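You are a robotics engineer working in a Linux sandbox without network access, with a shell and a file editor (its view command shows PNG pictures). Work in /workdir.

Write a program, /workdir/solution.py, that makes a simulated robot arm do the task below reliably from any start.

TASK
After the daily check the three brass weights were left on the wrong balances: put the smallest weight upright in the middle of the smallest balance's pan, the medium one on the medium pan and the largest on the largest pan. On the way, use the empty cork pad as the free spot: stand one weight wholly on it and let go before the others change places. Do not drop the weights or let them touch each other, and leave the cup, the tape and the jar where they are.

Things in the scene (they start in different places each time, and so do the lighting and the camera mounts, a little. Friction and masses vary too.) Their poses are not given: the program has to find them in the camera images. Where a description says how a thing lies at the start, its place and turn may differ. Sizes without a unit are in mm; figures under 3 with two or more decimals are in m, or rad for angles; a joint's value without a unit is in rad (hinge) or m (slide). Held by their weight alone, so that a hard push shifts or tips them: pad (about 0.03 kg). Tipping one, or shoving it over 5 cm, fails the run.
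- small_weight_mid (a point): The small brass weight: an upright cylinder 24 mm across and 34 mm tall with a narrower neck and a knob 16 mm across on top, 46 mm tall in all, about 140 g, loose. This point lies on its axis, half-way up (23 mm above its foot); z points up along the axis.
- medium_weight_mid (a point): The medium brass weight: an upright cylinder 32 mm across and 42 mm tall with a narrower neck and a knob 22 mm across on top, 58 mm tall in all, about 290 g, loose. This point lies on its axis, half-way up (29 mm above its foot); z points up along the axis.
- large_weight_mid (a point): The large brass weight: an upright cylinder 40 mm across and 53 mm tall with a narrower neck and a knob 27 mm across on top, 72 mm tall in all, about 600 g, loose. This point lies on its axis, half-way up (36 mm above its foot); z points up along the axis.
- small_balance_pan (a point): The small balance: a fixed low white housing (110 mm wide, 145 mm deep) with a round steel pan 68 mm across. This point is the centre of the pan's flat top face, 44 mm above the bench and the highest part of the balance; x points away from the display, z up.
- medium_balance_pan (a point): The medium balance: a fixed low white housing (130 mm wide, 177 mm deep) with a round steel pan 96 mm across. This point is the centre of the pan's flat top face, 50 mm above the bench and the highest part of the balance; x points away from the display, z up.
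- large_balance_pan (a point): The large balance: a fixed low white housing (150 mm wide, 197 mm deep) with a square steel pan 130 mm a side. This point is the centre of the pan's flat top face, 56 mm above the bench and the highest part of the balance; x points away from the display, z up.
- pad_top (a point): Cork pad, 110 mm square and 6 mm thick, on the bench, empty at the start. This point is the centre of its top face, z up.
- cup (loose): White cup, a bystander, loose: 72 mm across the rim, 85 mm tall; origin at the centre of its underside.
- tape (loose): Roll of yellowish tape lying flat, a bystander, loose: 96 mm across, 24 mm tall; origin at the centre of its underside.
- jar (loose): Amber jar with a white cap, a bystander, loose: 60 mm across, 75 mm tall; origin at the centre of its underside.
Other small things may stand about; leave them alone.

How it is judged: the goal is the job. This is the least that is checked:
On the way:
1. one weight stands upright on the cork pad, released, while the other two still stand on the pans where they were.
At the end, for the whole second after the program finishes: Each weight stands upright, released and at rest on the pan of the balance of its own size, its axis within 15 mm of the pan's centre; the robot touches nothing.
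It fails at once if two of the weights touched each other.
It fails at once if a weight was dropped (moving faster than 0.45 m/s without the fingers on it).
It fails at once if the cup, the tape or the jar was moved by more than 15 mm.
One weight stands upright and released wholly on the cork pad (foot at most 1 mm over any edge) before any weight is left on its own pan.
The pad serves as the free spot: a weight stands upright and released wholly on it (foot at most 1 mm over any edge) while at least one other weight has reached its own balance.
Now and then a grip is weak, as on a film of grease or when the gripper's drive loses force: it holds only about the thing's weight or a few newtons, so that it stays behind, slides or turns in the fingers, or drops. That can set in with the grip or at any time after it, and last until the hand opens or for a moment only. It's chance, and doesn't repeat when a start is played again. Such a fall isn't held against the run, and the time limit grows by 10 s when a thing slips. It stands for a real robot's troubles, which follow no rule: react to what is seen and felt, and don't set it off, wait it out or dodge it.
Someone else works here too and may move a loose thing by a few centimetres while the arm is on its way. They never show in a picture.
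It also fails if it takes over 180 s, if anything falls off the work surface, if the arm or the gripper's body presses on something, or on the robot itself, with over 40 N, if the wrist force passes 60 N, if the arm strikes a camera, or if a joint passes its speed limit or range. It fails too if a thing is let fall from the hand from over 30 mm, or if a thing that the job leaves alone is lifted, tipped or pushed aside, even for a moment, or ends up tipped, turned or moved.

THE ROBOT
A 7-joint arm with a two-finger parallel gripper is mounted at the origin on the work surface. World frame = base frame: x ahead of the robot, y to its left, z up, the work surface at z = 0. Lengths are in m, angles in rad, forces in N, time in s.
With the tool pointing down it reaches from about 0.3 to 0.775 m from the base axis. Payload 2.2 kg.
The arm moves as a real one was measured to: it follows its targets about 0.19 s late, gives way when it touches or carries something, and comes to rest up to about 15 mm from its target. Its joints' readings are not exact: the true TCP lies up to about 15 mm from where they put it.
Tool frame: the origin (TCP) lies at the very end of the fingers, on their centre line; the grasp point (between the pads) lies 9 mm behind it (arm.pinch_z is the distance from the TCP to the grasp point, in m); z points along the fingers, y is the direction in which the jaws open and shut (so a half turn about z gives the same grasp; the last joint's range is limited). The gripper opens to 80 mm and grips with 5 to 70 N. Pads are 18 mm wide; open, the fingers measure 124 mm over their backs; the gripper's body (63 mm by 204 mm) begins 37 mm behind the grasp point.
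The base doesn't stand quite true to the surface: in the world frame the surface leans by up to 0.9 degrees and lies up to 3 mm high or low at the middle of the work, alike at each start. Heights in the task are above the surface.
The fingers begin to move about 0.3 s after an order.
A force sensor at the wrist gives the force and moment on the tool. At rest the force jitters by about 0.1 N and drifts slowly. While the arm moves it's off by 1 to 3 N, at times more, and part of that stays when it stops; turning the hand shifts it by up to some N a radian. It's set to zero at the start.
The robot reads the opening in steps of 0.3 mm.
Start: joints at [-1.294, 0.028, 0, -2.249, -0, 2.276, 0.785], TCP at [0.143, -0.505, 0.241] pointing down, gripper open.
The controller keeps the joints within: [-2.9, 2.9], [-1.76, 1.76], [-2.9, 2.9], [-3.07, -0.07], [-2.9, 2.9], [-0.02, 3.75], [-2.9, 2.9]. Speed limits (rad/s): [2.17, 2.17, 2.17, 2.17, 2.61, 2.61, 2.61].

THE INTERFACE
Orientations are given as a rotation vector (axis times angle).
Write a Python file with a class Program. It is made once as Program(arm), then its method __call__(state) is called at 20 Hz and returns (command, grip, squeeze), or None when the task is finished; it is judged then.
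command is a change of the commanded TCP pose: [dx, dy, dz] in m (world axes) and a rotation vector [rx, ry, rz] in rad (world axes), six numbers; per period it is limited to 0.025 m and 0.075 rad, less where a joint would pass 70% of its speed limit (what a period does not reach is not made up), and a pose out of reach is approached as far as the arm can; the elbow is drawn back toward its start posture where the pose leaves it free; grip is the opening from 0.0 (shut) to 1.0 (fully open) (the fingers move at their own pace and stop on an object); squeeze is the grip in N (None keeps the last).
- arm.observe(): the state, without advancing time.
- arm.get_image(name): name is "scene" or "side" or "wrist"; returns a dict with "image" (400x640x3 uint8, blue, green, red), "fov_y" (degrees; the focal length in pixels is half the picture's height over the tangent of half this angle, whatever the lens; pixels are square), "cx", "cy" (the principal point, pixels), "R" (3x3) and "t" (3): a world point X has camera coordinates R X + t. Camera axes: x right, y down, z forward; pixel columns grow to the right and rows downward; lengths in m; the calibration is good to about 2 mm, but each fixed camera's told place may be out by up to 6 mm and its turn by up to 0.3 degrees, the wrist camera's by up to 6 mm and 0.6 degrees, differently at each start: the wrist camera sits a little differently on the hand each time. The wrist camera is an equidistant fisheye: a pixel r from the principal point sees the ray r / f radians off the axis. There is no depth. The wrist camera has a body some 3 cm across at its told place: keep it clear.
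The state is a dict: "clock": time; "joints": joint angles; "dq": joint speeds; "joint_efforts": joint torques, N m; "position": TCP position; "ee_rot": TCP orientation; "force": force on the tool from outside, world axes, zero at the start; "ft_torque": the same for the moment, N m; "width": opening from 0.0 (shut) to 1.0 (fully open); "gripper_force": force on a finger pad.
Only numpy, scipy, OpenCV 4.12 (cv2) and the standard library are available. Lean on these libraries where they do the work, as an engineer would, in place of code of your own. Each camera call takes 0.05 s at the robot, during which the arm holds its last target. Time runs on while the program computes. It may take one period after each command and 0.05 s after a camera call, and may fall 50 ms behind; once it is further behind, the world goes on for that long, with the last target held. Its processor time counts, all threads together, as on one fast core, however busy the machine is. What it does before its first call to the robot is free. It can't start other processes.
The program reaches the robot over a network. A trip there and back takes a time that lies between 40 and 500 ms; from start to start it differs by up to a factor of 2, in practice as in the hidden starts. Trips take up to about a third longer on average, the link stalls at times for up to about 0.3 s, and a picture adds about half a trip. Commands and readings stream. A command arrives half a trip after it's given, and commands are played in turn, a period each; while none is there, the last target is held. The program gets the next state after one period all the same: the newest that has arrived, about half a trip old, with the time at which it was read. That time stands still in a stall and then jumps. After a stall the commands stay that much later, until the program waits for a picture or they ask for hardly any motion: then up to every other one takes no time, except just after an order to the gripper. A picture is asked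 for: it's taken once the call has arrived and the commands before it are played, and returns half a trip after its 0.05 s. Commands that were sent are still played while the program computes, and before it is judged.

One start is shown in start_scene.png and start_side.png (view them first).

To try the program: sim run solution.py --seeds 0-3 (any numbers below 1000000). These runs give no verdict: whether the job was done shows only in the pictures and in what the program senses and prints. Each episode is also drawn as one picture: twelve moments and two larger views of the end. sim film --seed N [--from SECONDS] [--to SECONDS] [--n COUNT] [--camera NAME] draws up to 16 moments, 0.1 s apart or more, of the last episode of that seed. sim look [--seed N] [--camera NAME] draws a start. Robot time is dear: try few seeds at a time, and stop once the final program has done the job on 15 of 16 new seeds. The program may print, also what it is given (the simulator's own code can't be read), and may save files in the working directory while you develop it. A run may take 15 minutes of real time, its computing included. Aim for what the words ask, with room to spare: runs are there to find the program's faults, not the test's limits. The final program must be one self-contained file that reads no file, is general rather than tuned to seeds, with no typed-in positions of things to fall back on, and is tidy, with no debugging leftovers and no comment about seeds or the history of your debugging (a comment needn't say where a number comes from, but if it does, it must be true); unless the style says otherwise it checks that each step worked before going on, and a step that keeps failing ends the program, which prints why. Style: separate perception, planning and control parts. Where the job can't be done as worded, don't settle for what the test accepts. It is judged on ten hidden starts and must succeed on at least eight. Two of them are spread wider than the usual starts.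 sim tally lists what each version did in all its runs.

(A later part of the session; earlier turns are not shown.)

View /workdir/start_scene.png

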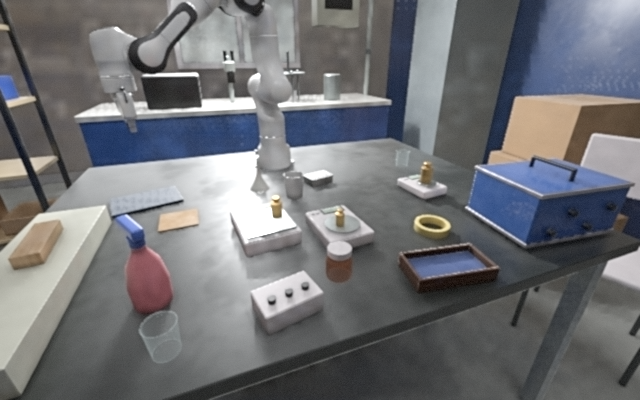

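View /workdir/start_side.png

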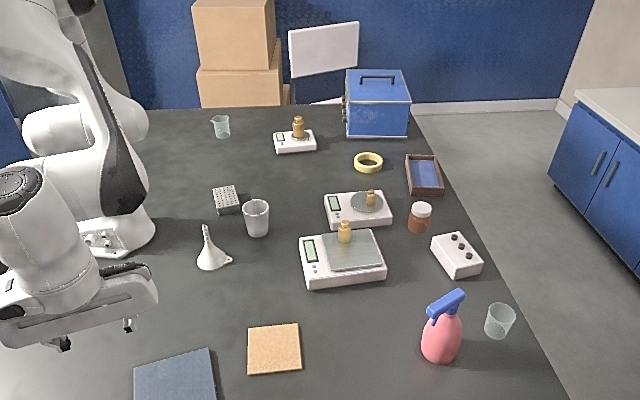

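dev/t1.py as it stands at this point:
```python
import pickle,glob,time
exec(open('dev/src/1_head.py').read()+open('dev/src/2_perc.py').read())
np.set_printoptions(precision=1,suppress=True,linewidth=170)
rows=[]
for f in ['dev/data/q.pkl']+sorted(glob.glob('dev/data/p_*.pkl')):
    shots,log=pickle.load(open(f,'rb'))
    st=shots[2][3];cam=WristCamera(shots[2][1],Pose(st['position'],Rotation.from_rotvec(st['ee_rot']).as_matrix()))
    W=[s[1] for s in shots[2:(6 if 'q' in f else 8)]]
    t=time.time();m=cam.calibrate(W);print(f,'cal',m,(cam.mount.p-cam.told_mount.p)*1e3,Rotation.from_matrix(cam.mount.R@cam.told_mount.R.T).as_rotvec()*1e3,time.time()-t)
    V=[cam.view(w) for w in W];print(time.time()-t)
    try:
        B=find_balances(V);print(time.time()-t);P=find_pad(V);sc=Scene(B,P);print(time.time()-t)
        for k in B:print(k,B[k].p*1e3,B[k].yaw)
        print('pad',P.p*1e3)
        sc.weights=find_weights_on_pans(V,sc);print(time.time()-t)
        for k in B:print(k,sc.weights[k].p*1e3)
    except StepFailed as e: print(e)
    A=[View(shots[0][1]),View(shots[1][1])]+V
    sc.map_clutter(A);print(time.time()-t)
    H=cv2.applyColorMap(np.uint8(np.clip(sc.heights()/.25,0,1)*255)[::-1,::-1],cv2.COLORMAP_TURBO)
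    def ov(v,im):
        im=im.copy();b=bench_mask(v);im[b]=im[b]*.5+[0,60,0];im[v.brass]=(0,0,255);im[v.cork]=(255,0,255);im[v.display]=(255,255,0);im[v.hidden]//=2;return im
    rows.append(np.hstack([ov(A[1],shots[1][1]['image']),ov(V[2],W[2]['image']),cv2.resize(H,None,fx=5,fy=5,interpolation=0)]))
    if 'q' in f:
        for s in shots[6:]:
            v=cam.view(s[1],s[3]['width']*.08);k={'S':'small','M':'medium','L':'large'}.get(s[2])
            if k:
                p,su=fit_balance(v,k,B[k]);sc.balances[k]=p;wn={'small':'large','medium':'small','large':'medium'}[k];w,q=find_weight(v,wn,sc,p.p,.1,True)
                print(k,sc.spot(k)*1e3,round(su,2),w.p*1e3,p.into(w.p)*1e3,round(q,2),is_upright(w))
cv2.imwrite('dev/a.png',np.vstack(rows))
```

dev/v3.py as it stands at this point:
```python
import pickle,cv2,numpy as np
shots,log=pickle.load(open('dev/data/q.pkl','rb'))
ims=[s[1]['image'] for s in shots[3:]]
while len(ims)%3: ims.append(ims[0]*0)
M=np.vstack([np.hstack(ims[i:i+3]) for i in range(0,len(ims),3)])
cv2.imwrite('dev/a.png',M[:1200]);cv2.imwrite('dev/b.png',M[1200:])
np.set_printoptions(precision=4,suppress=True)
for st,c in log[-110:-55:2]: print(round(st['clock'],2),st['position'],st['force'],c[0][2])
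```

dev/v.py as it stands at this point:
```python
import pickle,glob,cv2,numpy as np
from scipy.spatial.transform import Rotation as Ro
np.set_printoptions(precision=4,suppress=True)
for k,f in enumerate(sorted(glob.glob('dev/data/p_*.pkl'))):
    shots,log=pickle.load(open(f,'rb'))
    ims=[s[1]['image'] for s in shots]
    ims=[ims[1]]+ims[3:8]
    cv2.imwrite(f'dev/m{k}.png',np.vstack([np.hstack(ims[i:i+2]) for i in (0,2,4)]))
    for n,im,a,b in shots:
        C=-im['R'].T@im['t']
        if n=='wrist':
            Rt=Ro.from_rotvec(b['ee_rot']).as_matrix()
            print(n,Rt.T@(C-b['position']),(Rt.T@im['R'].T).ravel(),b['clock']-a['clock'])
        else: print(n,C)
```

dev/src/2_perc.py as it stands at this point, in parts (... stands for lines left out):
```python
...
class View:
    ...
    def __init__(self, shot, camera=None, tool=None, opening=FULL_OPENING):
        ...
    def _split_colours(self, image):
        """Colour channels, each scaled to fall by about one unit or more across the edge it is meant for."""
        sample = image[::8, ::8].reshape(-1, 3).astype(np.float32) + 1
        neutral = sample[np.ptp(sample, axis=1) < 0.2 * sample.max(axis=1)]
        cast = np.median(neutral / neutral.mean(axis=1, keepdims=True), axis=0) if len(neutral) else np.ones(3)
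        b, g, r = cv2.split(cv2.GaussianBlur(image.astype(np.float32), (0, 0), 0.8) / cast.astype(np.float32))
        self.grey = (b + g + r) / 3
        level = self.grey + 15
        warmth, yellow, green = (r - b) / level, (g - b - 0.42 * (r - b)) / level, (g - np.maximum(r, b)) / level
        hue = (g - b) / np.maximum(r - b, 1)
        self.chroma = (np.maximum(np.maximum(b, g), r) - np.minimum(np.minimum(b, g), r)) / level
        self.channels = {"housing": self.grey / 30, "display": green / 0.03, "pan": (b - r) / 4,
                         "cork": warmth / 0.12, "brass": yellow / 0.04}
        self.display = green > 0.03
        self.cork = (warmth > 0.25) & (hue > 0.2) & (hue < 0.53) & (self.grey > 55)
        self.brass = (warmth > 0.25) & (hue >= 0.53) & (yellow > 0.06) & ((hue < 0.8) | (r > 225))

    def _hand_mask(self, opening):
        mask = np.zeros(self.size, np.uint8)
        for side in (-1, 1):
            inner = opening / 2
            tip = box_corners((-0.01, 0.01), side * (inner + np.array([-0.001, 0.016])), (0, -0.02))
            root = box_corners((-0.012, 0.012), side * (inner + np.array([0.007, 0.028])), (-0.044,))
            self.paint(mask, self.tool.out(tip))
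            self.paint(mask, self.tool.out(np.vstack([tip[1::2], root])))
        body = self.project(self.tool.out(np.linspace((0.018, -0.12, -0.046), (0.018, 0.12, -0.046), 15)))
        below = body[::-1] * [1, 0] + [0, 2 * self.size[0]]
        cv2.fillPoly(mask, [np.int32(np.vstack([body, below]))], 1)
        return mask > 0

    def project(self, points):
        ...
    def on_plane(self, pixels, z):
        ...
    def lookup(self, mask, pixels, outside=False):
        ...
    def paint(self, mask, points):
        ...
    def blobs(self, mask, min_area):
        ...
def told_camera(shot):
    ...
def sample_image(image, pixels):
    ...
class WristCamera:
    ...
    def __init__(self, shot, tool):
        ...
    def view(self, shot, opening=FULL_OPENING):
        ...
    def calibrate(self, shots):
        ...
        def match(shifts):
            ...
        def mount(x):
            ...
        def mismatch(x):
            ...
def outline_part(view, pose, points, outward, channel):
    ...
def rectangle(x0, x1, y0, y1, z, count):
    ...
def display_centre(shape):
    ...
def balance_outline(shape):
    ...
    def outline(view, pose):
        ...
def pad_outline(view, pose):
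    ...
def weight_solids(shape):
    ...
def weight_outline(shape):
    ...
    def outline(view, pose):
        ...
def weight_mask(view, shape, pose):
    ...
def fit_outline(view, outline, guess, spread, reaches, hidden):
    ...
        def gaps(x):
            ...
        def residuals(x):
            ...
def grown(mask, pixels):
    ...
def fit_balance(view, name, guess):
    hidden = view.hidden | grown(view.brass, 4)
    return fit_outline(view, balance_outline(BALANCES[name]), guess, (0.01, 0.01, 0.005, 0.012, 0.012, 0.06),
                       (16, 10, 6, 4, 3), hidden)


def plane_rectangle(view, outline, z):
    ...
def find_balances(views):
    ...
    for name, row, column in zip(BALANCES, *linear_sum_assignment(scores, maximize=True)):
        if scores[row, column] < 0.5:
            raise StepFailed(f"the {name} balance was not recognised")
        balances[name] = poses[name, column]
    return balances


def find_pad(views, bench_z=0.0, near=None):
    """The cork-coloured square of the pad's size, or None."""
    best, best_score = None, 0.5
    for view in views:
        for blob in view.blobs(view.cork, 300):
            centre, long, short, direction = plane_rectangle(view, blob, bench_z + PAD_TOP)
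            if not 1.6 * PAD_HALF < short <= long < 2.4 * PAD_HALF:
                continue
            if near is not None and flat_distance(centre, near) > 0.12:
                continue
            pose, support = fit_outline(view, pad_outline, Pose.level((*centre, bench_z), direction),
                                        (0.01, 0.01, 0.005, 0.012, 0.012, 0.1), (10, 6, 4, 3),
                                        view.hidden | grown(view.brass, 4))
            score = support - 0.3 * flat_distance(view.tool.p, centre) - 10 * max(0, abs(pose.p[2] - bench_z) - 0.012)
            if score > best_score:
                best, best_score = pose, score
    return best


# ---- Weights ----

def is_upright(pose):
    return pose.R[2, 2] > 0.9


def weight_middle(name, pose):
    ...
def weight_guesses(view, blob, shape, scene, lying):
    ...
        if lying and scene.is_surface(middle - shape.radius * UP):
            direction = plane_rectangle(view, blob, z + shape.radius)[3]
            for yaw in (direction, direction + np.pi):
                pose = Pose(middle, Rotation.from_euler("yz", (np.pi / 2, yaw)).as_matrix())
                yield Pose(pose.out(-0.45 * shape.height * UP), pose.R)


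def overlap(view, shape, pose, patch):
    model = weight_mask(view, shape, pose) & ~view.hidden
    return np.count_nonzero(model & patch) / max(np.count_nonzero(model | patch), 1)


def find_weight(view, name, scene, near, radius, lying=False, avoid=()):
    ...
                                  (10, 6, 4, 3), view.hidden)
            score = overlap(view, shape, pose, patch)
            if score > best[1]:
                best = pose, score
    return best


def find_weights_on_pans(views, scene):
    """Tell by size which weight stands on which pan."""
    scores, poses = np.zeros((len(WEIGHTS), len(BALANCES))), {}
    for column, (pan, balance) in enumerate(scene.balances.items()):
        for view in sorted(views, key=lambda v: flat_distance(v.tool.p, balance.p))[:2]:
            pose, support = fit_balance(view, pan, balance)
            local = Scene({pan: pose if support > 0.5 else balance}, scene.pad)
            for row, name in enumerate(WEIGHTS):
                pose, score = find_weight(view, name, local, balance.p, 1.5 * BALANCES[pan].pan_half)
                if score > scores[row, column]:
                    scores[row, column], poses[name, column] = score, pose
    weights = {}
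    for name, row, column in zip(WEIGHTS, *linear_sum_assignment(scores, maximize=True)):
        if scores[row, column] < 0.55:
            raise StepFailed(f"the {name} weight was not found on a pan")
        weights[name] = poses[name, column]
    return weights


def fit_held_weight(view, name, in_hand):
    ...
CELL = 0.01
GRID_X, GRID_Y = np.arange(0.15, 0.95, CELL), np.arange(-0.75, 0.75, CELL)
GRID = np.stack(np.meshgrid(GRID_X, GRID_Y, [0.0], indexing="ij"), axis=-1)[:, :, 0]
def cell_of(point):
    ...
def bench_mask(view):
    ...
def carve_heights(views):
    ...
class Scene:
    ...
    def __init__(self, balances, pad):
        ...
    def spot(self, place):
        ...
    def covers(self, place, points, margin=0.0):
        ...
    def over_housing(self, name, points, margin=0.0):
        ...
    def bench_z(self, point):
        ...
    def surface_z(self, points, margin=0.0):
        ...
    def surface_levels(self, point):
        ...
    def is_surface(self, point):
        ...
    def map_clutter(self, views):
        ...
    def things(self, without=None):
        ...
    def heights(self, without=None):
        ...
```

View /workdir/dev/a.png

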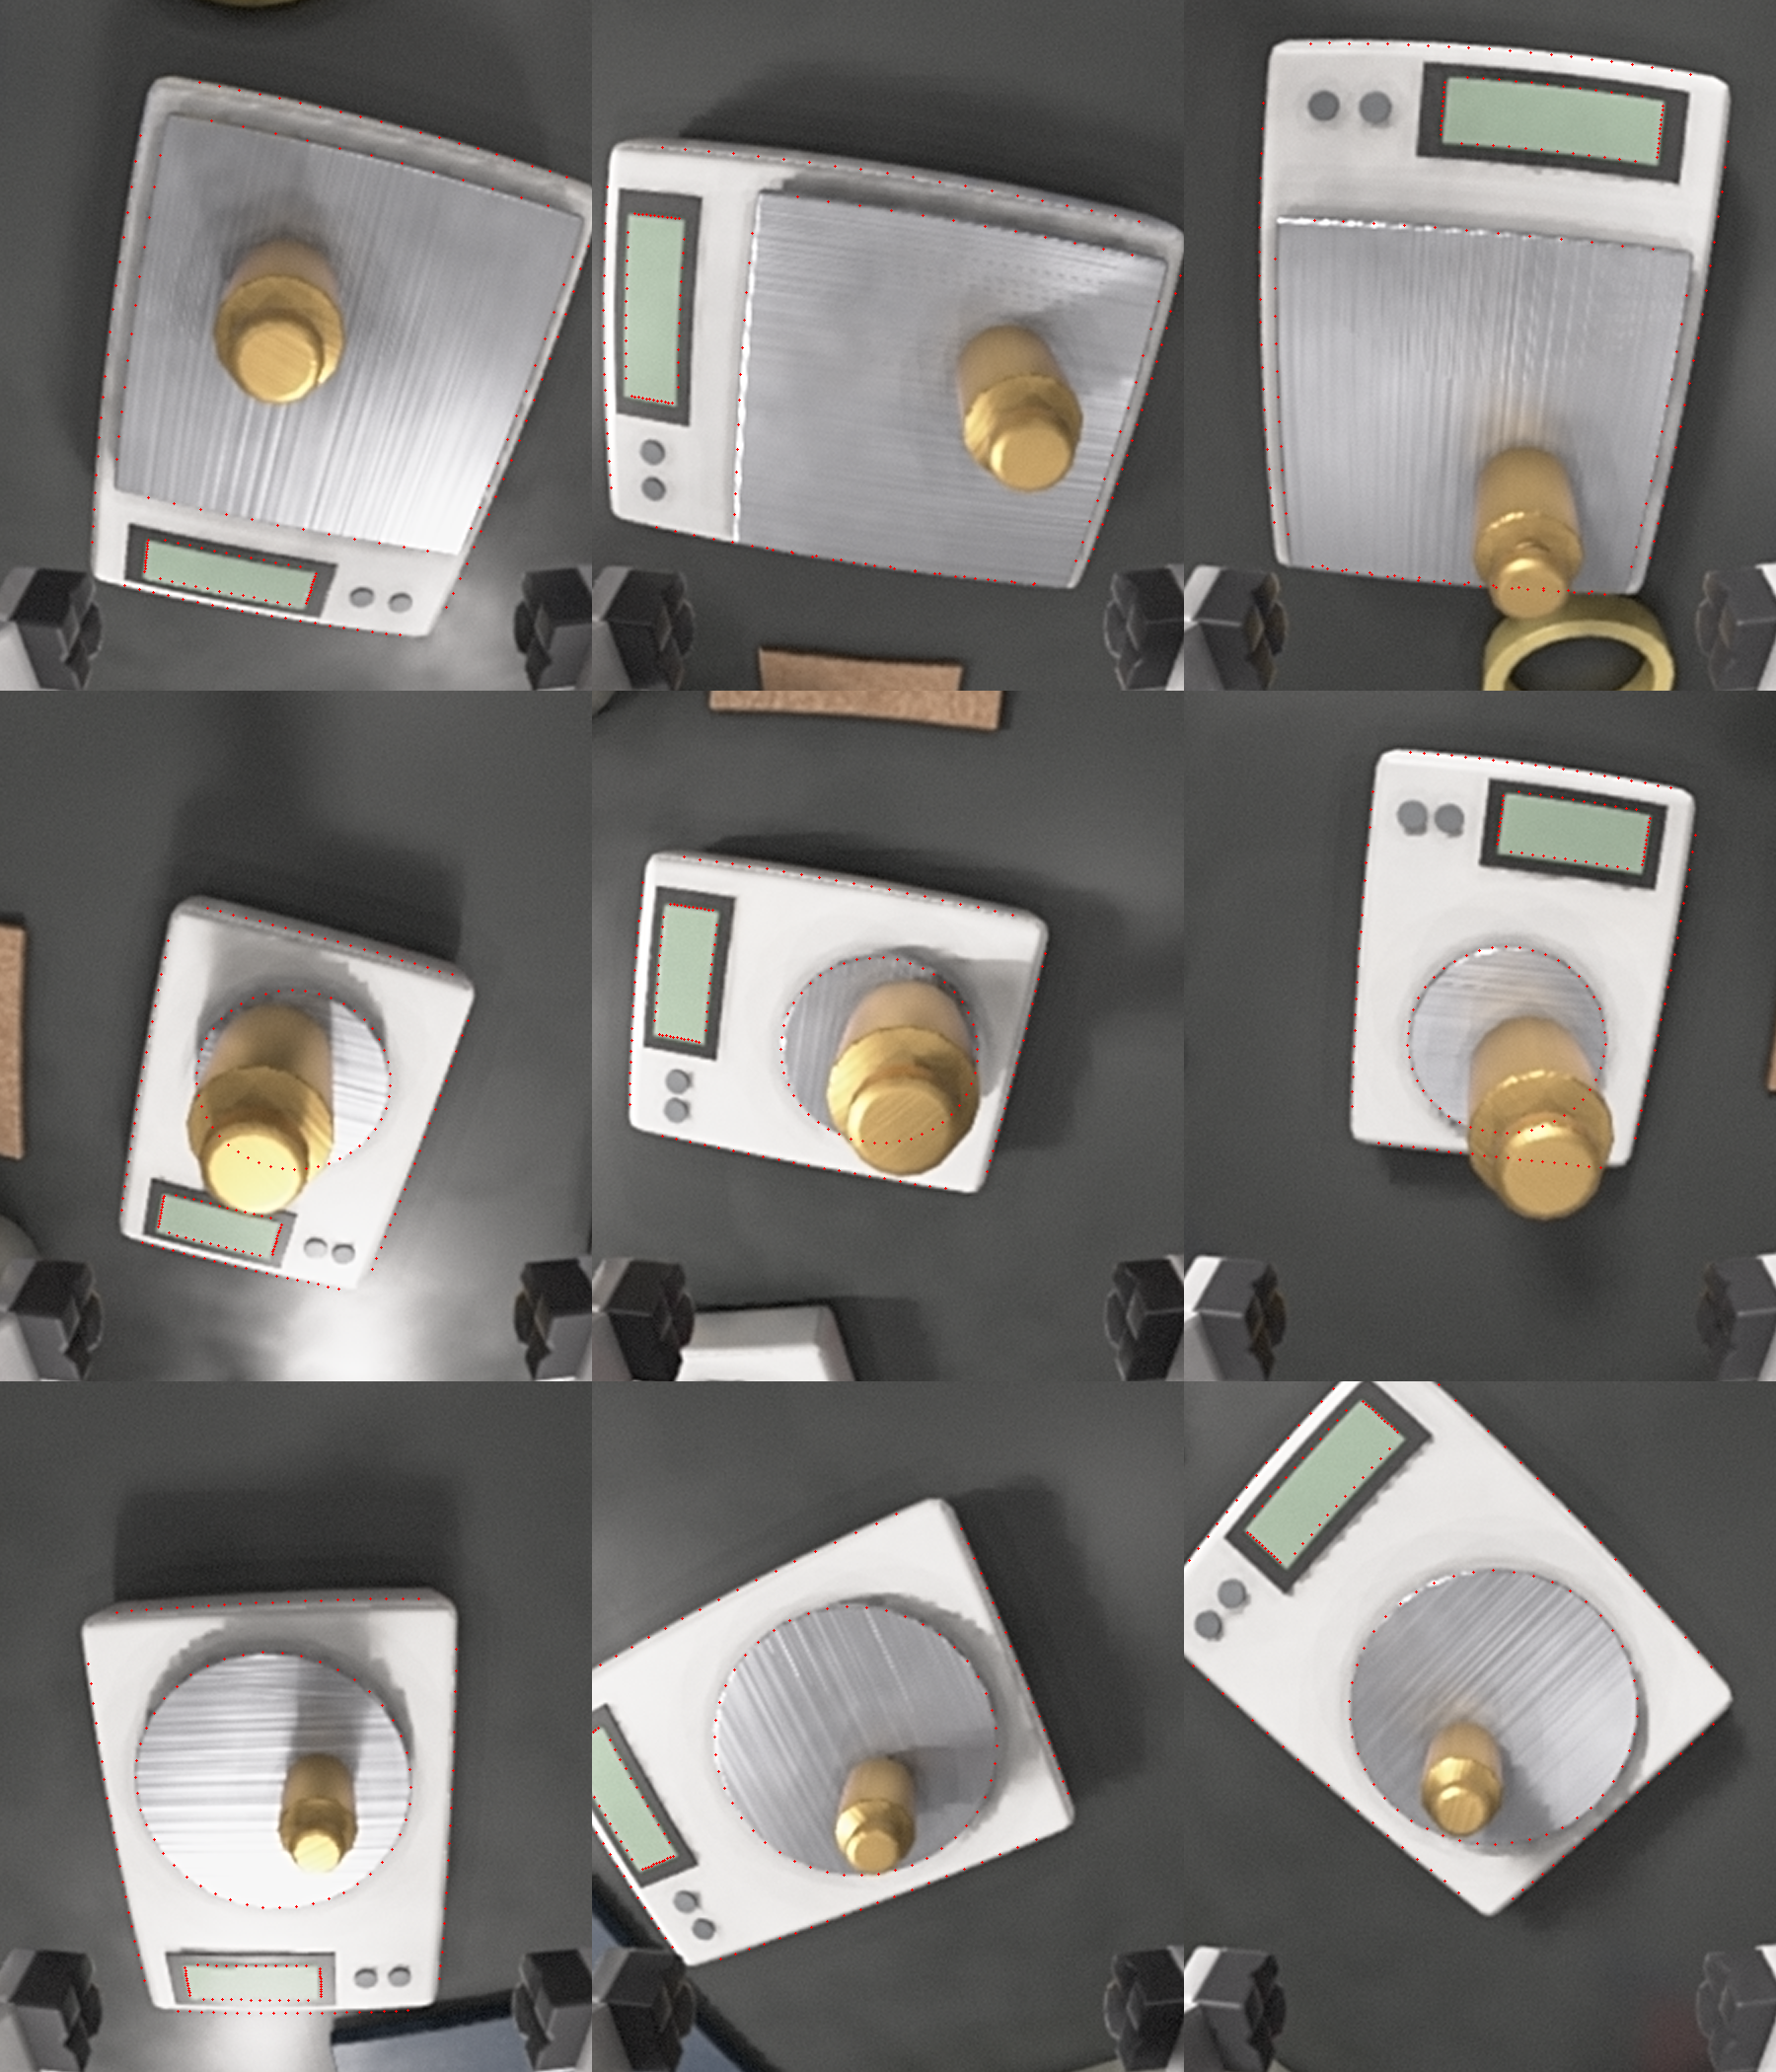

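```bash
cd /workdir; cat > dev/t2.py <<'E'
import pickle,glob,time
exec(open('dev/src/1_head.py').read()+open('dev/src/2_perc.py').read())
shots,log=pickle.load(open('dev/data/q.pkl','rb'))
P=[pickle.load(open(f,'rb'))[0] for f in sorted(glob.glob('dev/data/p_*.pkl'))]
L=[(shots[7][1],300,180),(shots[9][1],345,290),(shots[13][1],300,220),(shots[17][1],325,230),(shots[11][1],450,200),(P[0][5][1],380,180),(P[0][5][1],80,210),(P[2][3][1],100,100),(P[2][4][1],380,60)]
cols=[]
for s,x,y in L:
    v=View(s);b,g,r=cv2.split(cv2.GaussianBlur(s['image'].astype('f4'),(0,0),.8));hue=(g-b)/np.maximum(r-b,1)
    cm=lambda a:cv2.applyColorMap(np.uint8(np.clip(a,0,1)*255),cv2.COLORMAP_JET)
    m=s['image'].copy();m[v.brass]=(0,0,255);m[v.cork]=(255,0,255)
    y=max(y,70)
    cols.append(np.vstack([cv2.resize(i[y-70:y+70,x-55:x+55],None,fx=2,fy=2) for i in (s['image'],m,cm(hue),cm(v.channels['cork']*.12),cm(v.channels['brass']*.04/.3))]))
    print(np.percentile(hue[v.cork],[5,50,95]),np.percentile(hue[v.brass],[5,50,95]))
cv2.imwrite('dev/b.png',np.hstack(cols))
E
python3 dev/t2.py
```

View /workdir/dev/b.png

```text
[0.43447045 0.4426659  0.48453403] [0.58800353 0.627195   0.74929317]
[0.43931653 0.44564866 0.45280635] [0.59543577 0.73263022 0.74693385]
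[0.43852763 0.44487885 0.45306801] [0.57142344 0.61480522 0.91420979]
[0.43869556 0.44683036 0.53027661] [0.59059482 0.61736739 0.68008537]
[0.43393714 0.44158873 0.45019411] [0.58192652 0.61931926 0.73510718]
[0.44306443 0.51526749 0.53525565] [0.57003738 0.75400907 0.80760933]
[0.44306443 0.51526749 0.53525565] [0.57003738 0.75400907 0.80760933]
[0.45011256 0.4770817  0.50212371] [0.55272997 0.58292693 0.79758947]
[0.43376113 0.44143605 0.46055016] [0.55496709 0.58111328 0.59203191]
```

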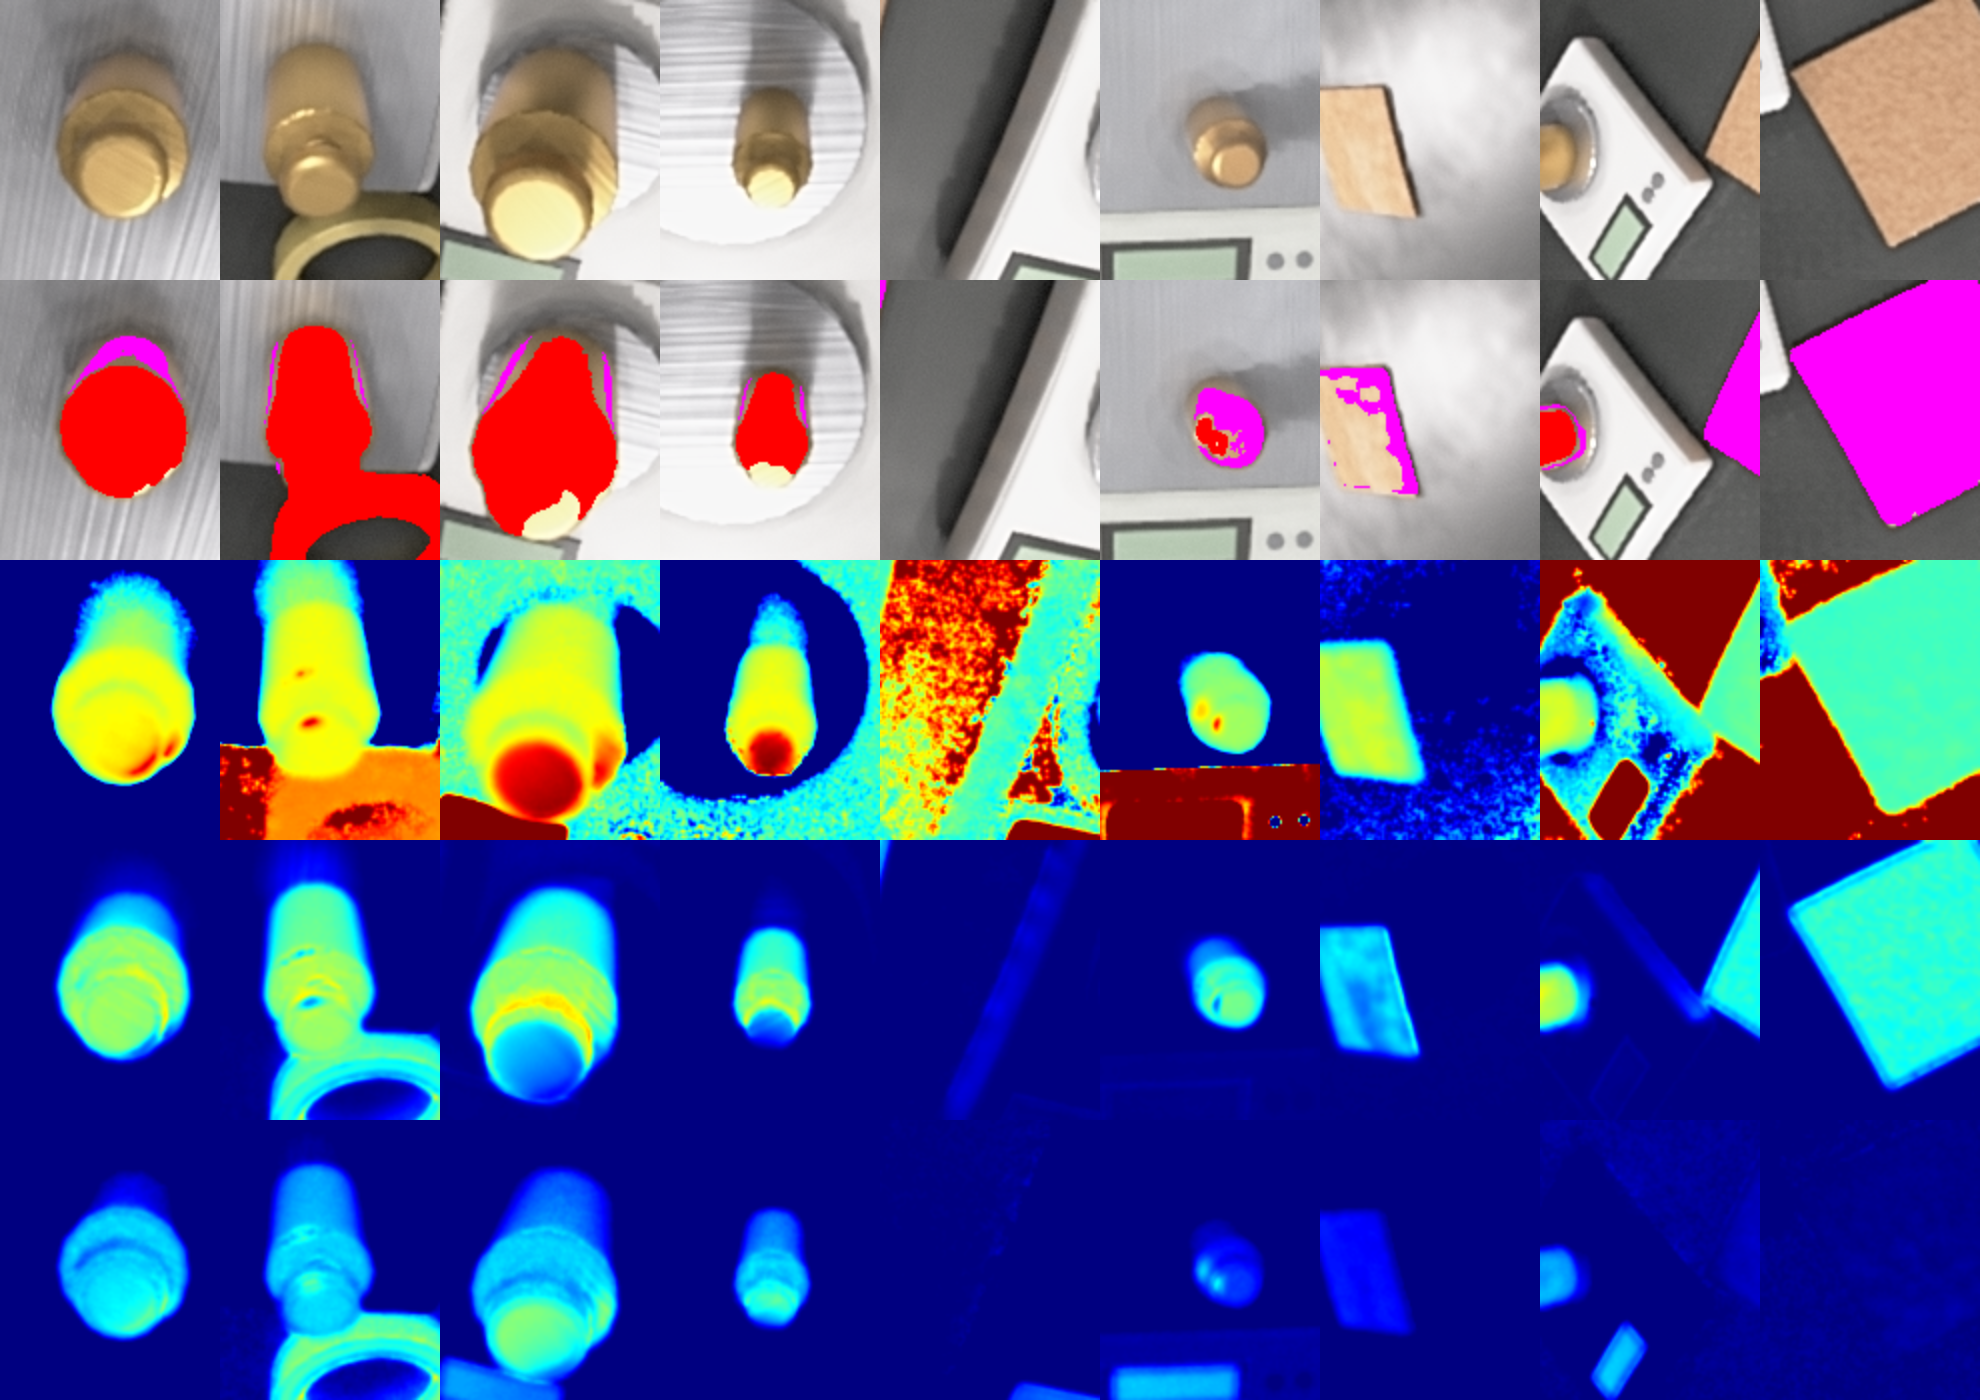

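```bash
cd /workdir; python3 - <<'E'
s=open('dev/src/2_perc.py').read()
a=s.index("        warmth, yellow, green =");b=s.index("    def _hand_mask")
s=s[:a]+'''        gold, rust, green = ((r + g) / 2 - b) / level, (r - g) / level, (g - np.maximum(r, b)) / level
        self.colour = np.dstack([gold, rust])
        self.chroma = (np.maximum(np.maximum(b, g), r) - np.minimum(np.minimum(b, g), r)) / level
        warmth = np.minimum(gold, 0.3) - 3 * np.maximum(green, 0)
        self.channels = {"housing": self.grey / 30, "display": green / 0.03, "pan": (b - r) / 4,
                         "cork": warmth / 0.08, "brass": warmth / 0.08}
        self.display = green > 0.03
        self.warm = warmth > 0.15
        self.brass = self.warm.copy()

    def discount_cork(self, pad):
        """Brass and cork are both warm: over the pad, only what differs from the cork's own colour is brass."""
        region = np.zeros(self.size, np.uint8)
        self.paint(region, pad.out(box_corners((-PAD_HALF, PAD_HALF), (-PAD_HALF, PAD_HALF), (0, PAD_TOP))))
        seen = (region > 0) & self.warm & ~self.hidden
        if np.count_nonzero(seen) < 100:
            return
        rim = seen & (cv2.distanceTransform(region, cv2.DIST_L2, 3) < 0.12 * np.sqrt(np.count_nonzero(region)))
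        cork = np.median(self.colour[rim if rim.any() else seen], axis=0)
        region = grown(region, 8)
        colours = self.colour[region]
        paleness = np.clip(colours @ cork / (cork @ cork), 0, 1.08)
        difference = np.linalg.norm((colours - paleness[:, None] * cork) * [1, 1.5], axis=1)
        self.channels["brass"] = self.channels["cork"].copy()
        self.channels["brass"][region] = np.minimum(difference, 0.15) / 0.04
        self.brass[region] = self.warm[region] & (difference > 0.05)

'''+s[b:]
s=s.replace("view.hidden | grown(view.brass, 4)\n    return fit","view.hidden | grown(view.warm, 4)\n    return fit")
a=s.index("def find_pad");b=s.index("# ---- Weights")
s=s[:a]+'''def find_pad(view, known=None, covered=False):
    """The pad's pose and the support for it. covered: a mask of what a weight hides."""
    bench_z = 0.0 if known is None else known.p[2]
    guesses, best = [] if known is None else [known], (None, 0.0)
    for blob in view.blobs(view.warm & np.logical_not(covered), 300):
        centre, long, short, direction = plane_rectangle(view, blob, bench_z + PAD_TOP)
        pad_sized = 1.6 * PAD_HALF < short <= long < 2.4 * PAD_HALF
        if pad_sized and (known is None or flat_distance(centre, known.p) < 0.12):
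            guesses.append(Pose.level((*centre, bench_z), direction))
    for guess in guesses:
        pose, support = fit_outline(view, pad_outline, guess, (0.01, 0.01, 0.005, 0.012, 0.012, 0.1),
                                    (16, 10, 6, 4, 3), view.hidden | covered)
        middle = view.project(pose.out(circle(0.6 * PAD_HALF, PAD_TOP)))
        if support > best[1] and abs(pose.p[2] - bench_z) < 0.02 and view.lookup(view.warm, middle).mean() > 0.7:
            best = pose, support
    return best


def survey_pad(views):
    """The pad, from the view that shows it best."""
    found = [(support - 0.5 * flat_distance(view.tool.p, pose.p), pose)
             for view in views for pose, support in [find_pad(view)] if support > 0.6]
    if not found:
        raise StepFailed("the cork pad is not in sight")
    return max(found, key=lambda item: item[0])[1]


'''+s[b:]
a=s.index("def overlap");b=s.index("def find_weights_on_pans")
s=s[:a]+'''def overlap(view, shape, pose):
    """How well the weight would fill the brass that is seen at and closely around it, 0 to 1."""
    model = weight_mask(view, shape, pose)
    margin = int(0.6 * view.focal * shape.radius / np.linalg.norm(pose.p - view.camera.p))
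    patch = view.brass & grown(model, margin) & ~view.hidden
    model &= ~view.hidden
    return np.count_nonzero(model & patch) / max(np.count_nonzero(model | patch), 200)


def find_weight(view, name, scene, near, radius, lying=False):
    """The weight's pose within radius of a point, and how well that fits the picture (0 to 1)."""
    shape, best = WEIGHTS[name], (None, 0.0)
    others = [weight_middle(other, pose) for other, pose in scene.weights.items() if other != name]
    guesses = [Pose.level((near[0], near[1], scene.surface_z(near)))]
    for blob in view.blobs(cv2.morphologyEx(np.uint8(view.brass), cv2.MORPH_CLOSE, np.ones((5, 5), np.uint8)) > 0, 80):
        guesses += weight_guesses(view, blob, shape, scene, lying)
    for guess in guesses:
        if flat_distance(guess.p, near) > radius or overlap(view, shape, guess) < 0.3:
            continue
        turn = 1e-4 if is_upright(guess) else 0.2
        pose, support = fit_outline(view, weight_outline(shape), guess, (0.008, 0.008, 0.001, 0.004, 0.004, turn),
                                    (12, 8, 5, 3), view.hidden)
        score = 0.7 * overlap(view, shape, pose) + 0.3 * support
        if score > best[1] and all(flat_distance(weight_middle(name, pose), p) > 0.025 for p in others):
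            best = pose, score
    return best


'''+s[b:]
s=s.replace("scene.pad)\n            for row","scene.pad)\n            view.discount_cork(scene.pad)\n            for row")
open('dev/src/2_perc.py','w').write(s)
s=open('dev/t1.py').read().replace("find_pad(V)","survey_pad(V)").replace("im[v.cork]=(255,0,255);","")
open('dev/t1.py','w').write(s)
E
python3 dev/t1.py
```

View /workdir/dev/a.png

```text
dev/data/q.pkl cal 0.827701878915275 [ 4.3 -0.6  0.3] [0.  0.  7.1] 0.6993377208709717
0.7659060955047607
1.7868824005126953
1.9196176528930664
small [ 521.9 -151.9    2.9] -0.2596308618346671
medium [ 422.2 -362.6    3.6] 0.10586845800901343
large [595.  247.7   5.2] -0.26171400958677615
pad [538.   28.9   2.9]
3.23995041847229
small [ 427.9 -368.6   49.3]
medium [617.4 261.4  61.6]
large [ 527.5 -146.9   47.7]
3.6738040447235107
large [592.3 250.3  60.5] 0.94 [614.1 265.   60.4] [17.4 19.6 55.9] 0.93 True
large [590.6 252.7  60.8] 0.91 [613.3 267.3  61. ] [18.4 19.8 56. ] 0.96 True
large [590.  251.1  60.9] 0.85 [614.2 264.8  60.3] [20.2 19.2 55.5] 0.94 True
large [591.1 250.6  61.3] 0.93 [642.6 265.8  49.4] [46.2 27.4 43.8] 0.56 True
small [ 520.3 -146.3   45.5] 0.82 [ 529.8 -140.3   45.2] [ 7.8  8.1 43.7] 0.95 True
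small [ 520.5 -144.2   44.9] 0.83 [ 529.8 -138.1   44.9] [ 7.6  8.1 44. ] 0.94 True
small [ 520.5 -146.6   44.7] 0.71 [ 530.8 -140.2   44.2] [ 8.4  8.7 43.5] 0.94 True
small [ 522.1 -147.2   44.2] 0.86 [ 533.6 -140.    44.5] [ 9.5  9.6 44.5] 0.96 True
medium [ 424.2 -357.6   50.3] 0.96 [ 428.3 -373.6   50.1] [  2.2 -16.3  49.8] 0.87 True
medium [ 426.  -356.    49.8] 0.9 [ 429.3 -372.    49.3] [  1.4 -16.3  49.5] 0.89 True
medium [ 426.1 -357.3   50.4] 0.88 [ 430.  -373.1   50.2] [  2.  -16.2  49.8] 0.89 True
medium [ 427.1 -358.4   50. ] 0.89 [ 432.4 -374.2   49.6] [  3.5 -16.3  49.6] 0.92 True
dev/data/p_1799217318.pkl cal 0.8031014124367726 [ 3.6  5.6 -0.8] [-0.  -0.   6.4] 0.9313490390777588
1.0432333946228027
2.1734633445739746
2.2771058082580566
small [ 560.3 -387.4    1.5] 0.22359718515023952
medium [675.9 155.9   4. ] -0.0535978805126869
large [471.8 -62.4  -1.6] 0.019200316224955338
pad [396.1 455.4   4.8]
the small weight was not found on a pan
3.479896068572998
dev/data/p_1799217321.pkl cal 0.8303555305938917 [ 4.4 -0.3  0.1] [0.  0.  9.5] 0.48684215545654297
0.5803871154785156
1.6491293907165527
1.7859492301940918
small [ 519.2 -147.3    1.2] -0.24670953323955763
medium [ 424.4 -357.2   -0.3] 0.11256063100757946
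large [590.1 252.5   4.2] -0.24796256588479573
pad [528.8  28.7  14. ]
3.2252886295318604
small [ 430.7 -372.2   49.7]
medium [612.  267.7  58. ]
large [ 529.9 -139.8   45.4]
3.6461305618286133
dev/data/p_1799217326.pkl cal 0.83417159889947 [ 6.  -0.3 -2.5] [-0.   0.  -6.5] 0.33203625679016113
0.39992332458496094
1.7069861888885498
1.8871915340423584
small [ 649.4 -245.6    3.3] -0.0476951083275999
medium [665.4 102.3   6.6] -0.2262853773665453
large [530.3 370.1   3.4] -0.16869582633989774
pad [ 465.3 -337.7   10.1]
the medium weight was not found on a pan
2.998812675476074
```

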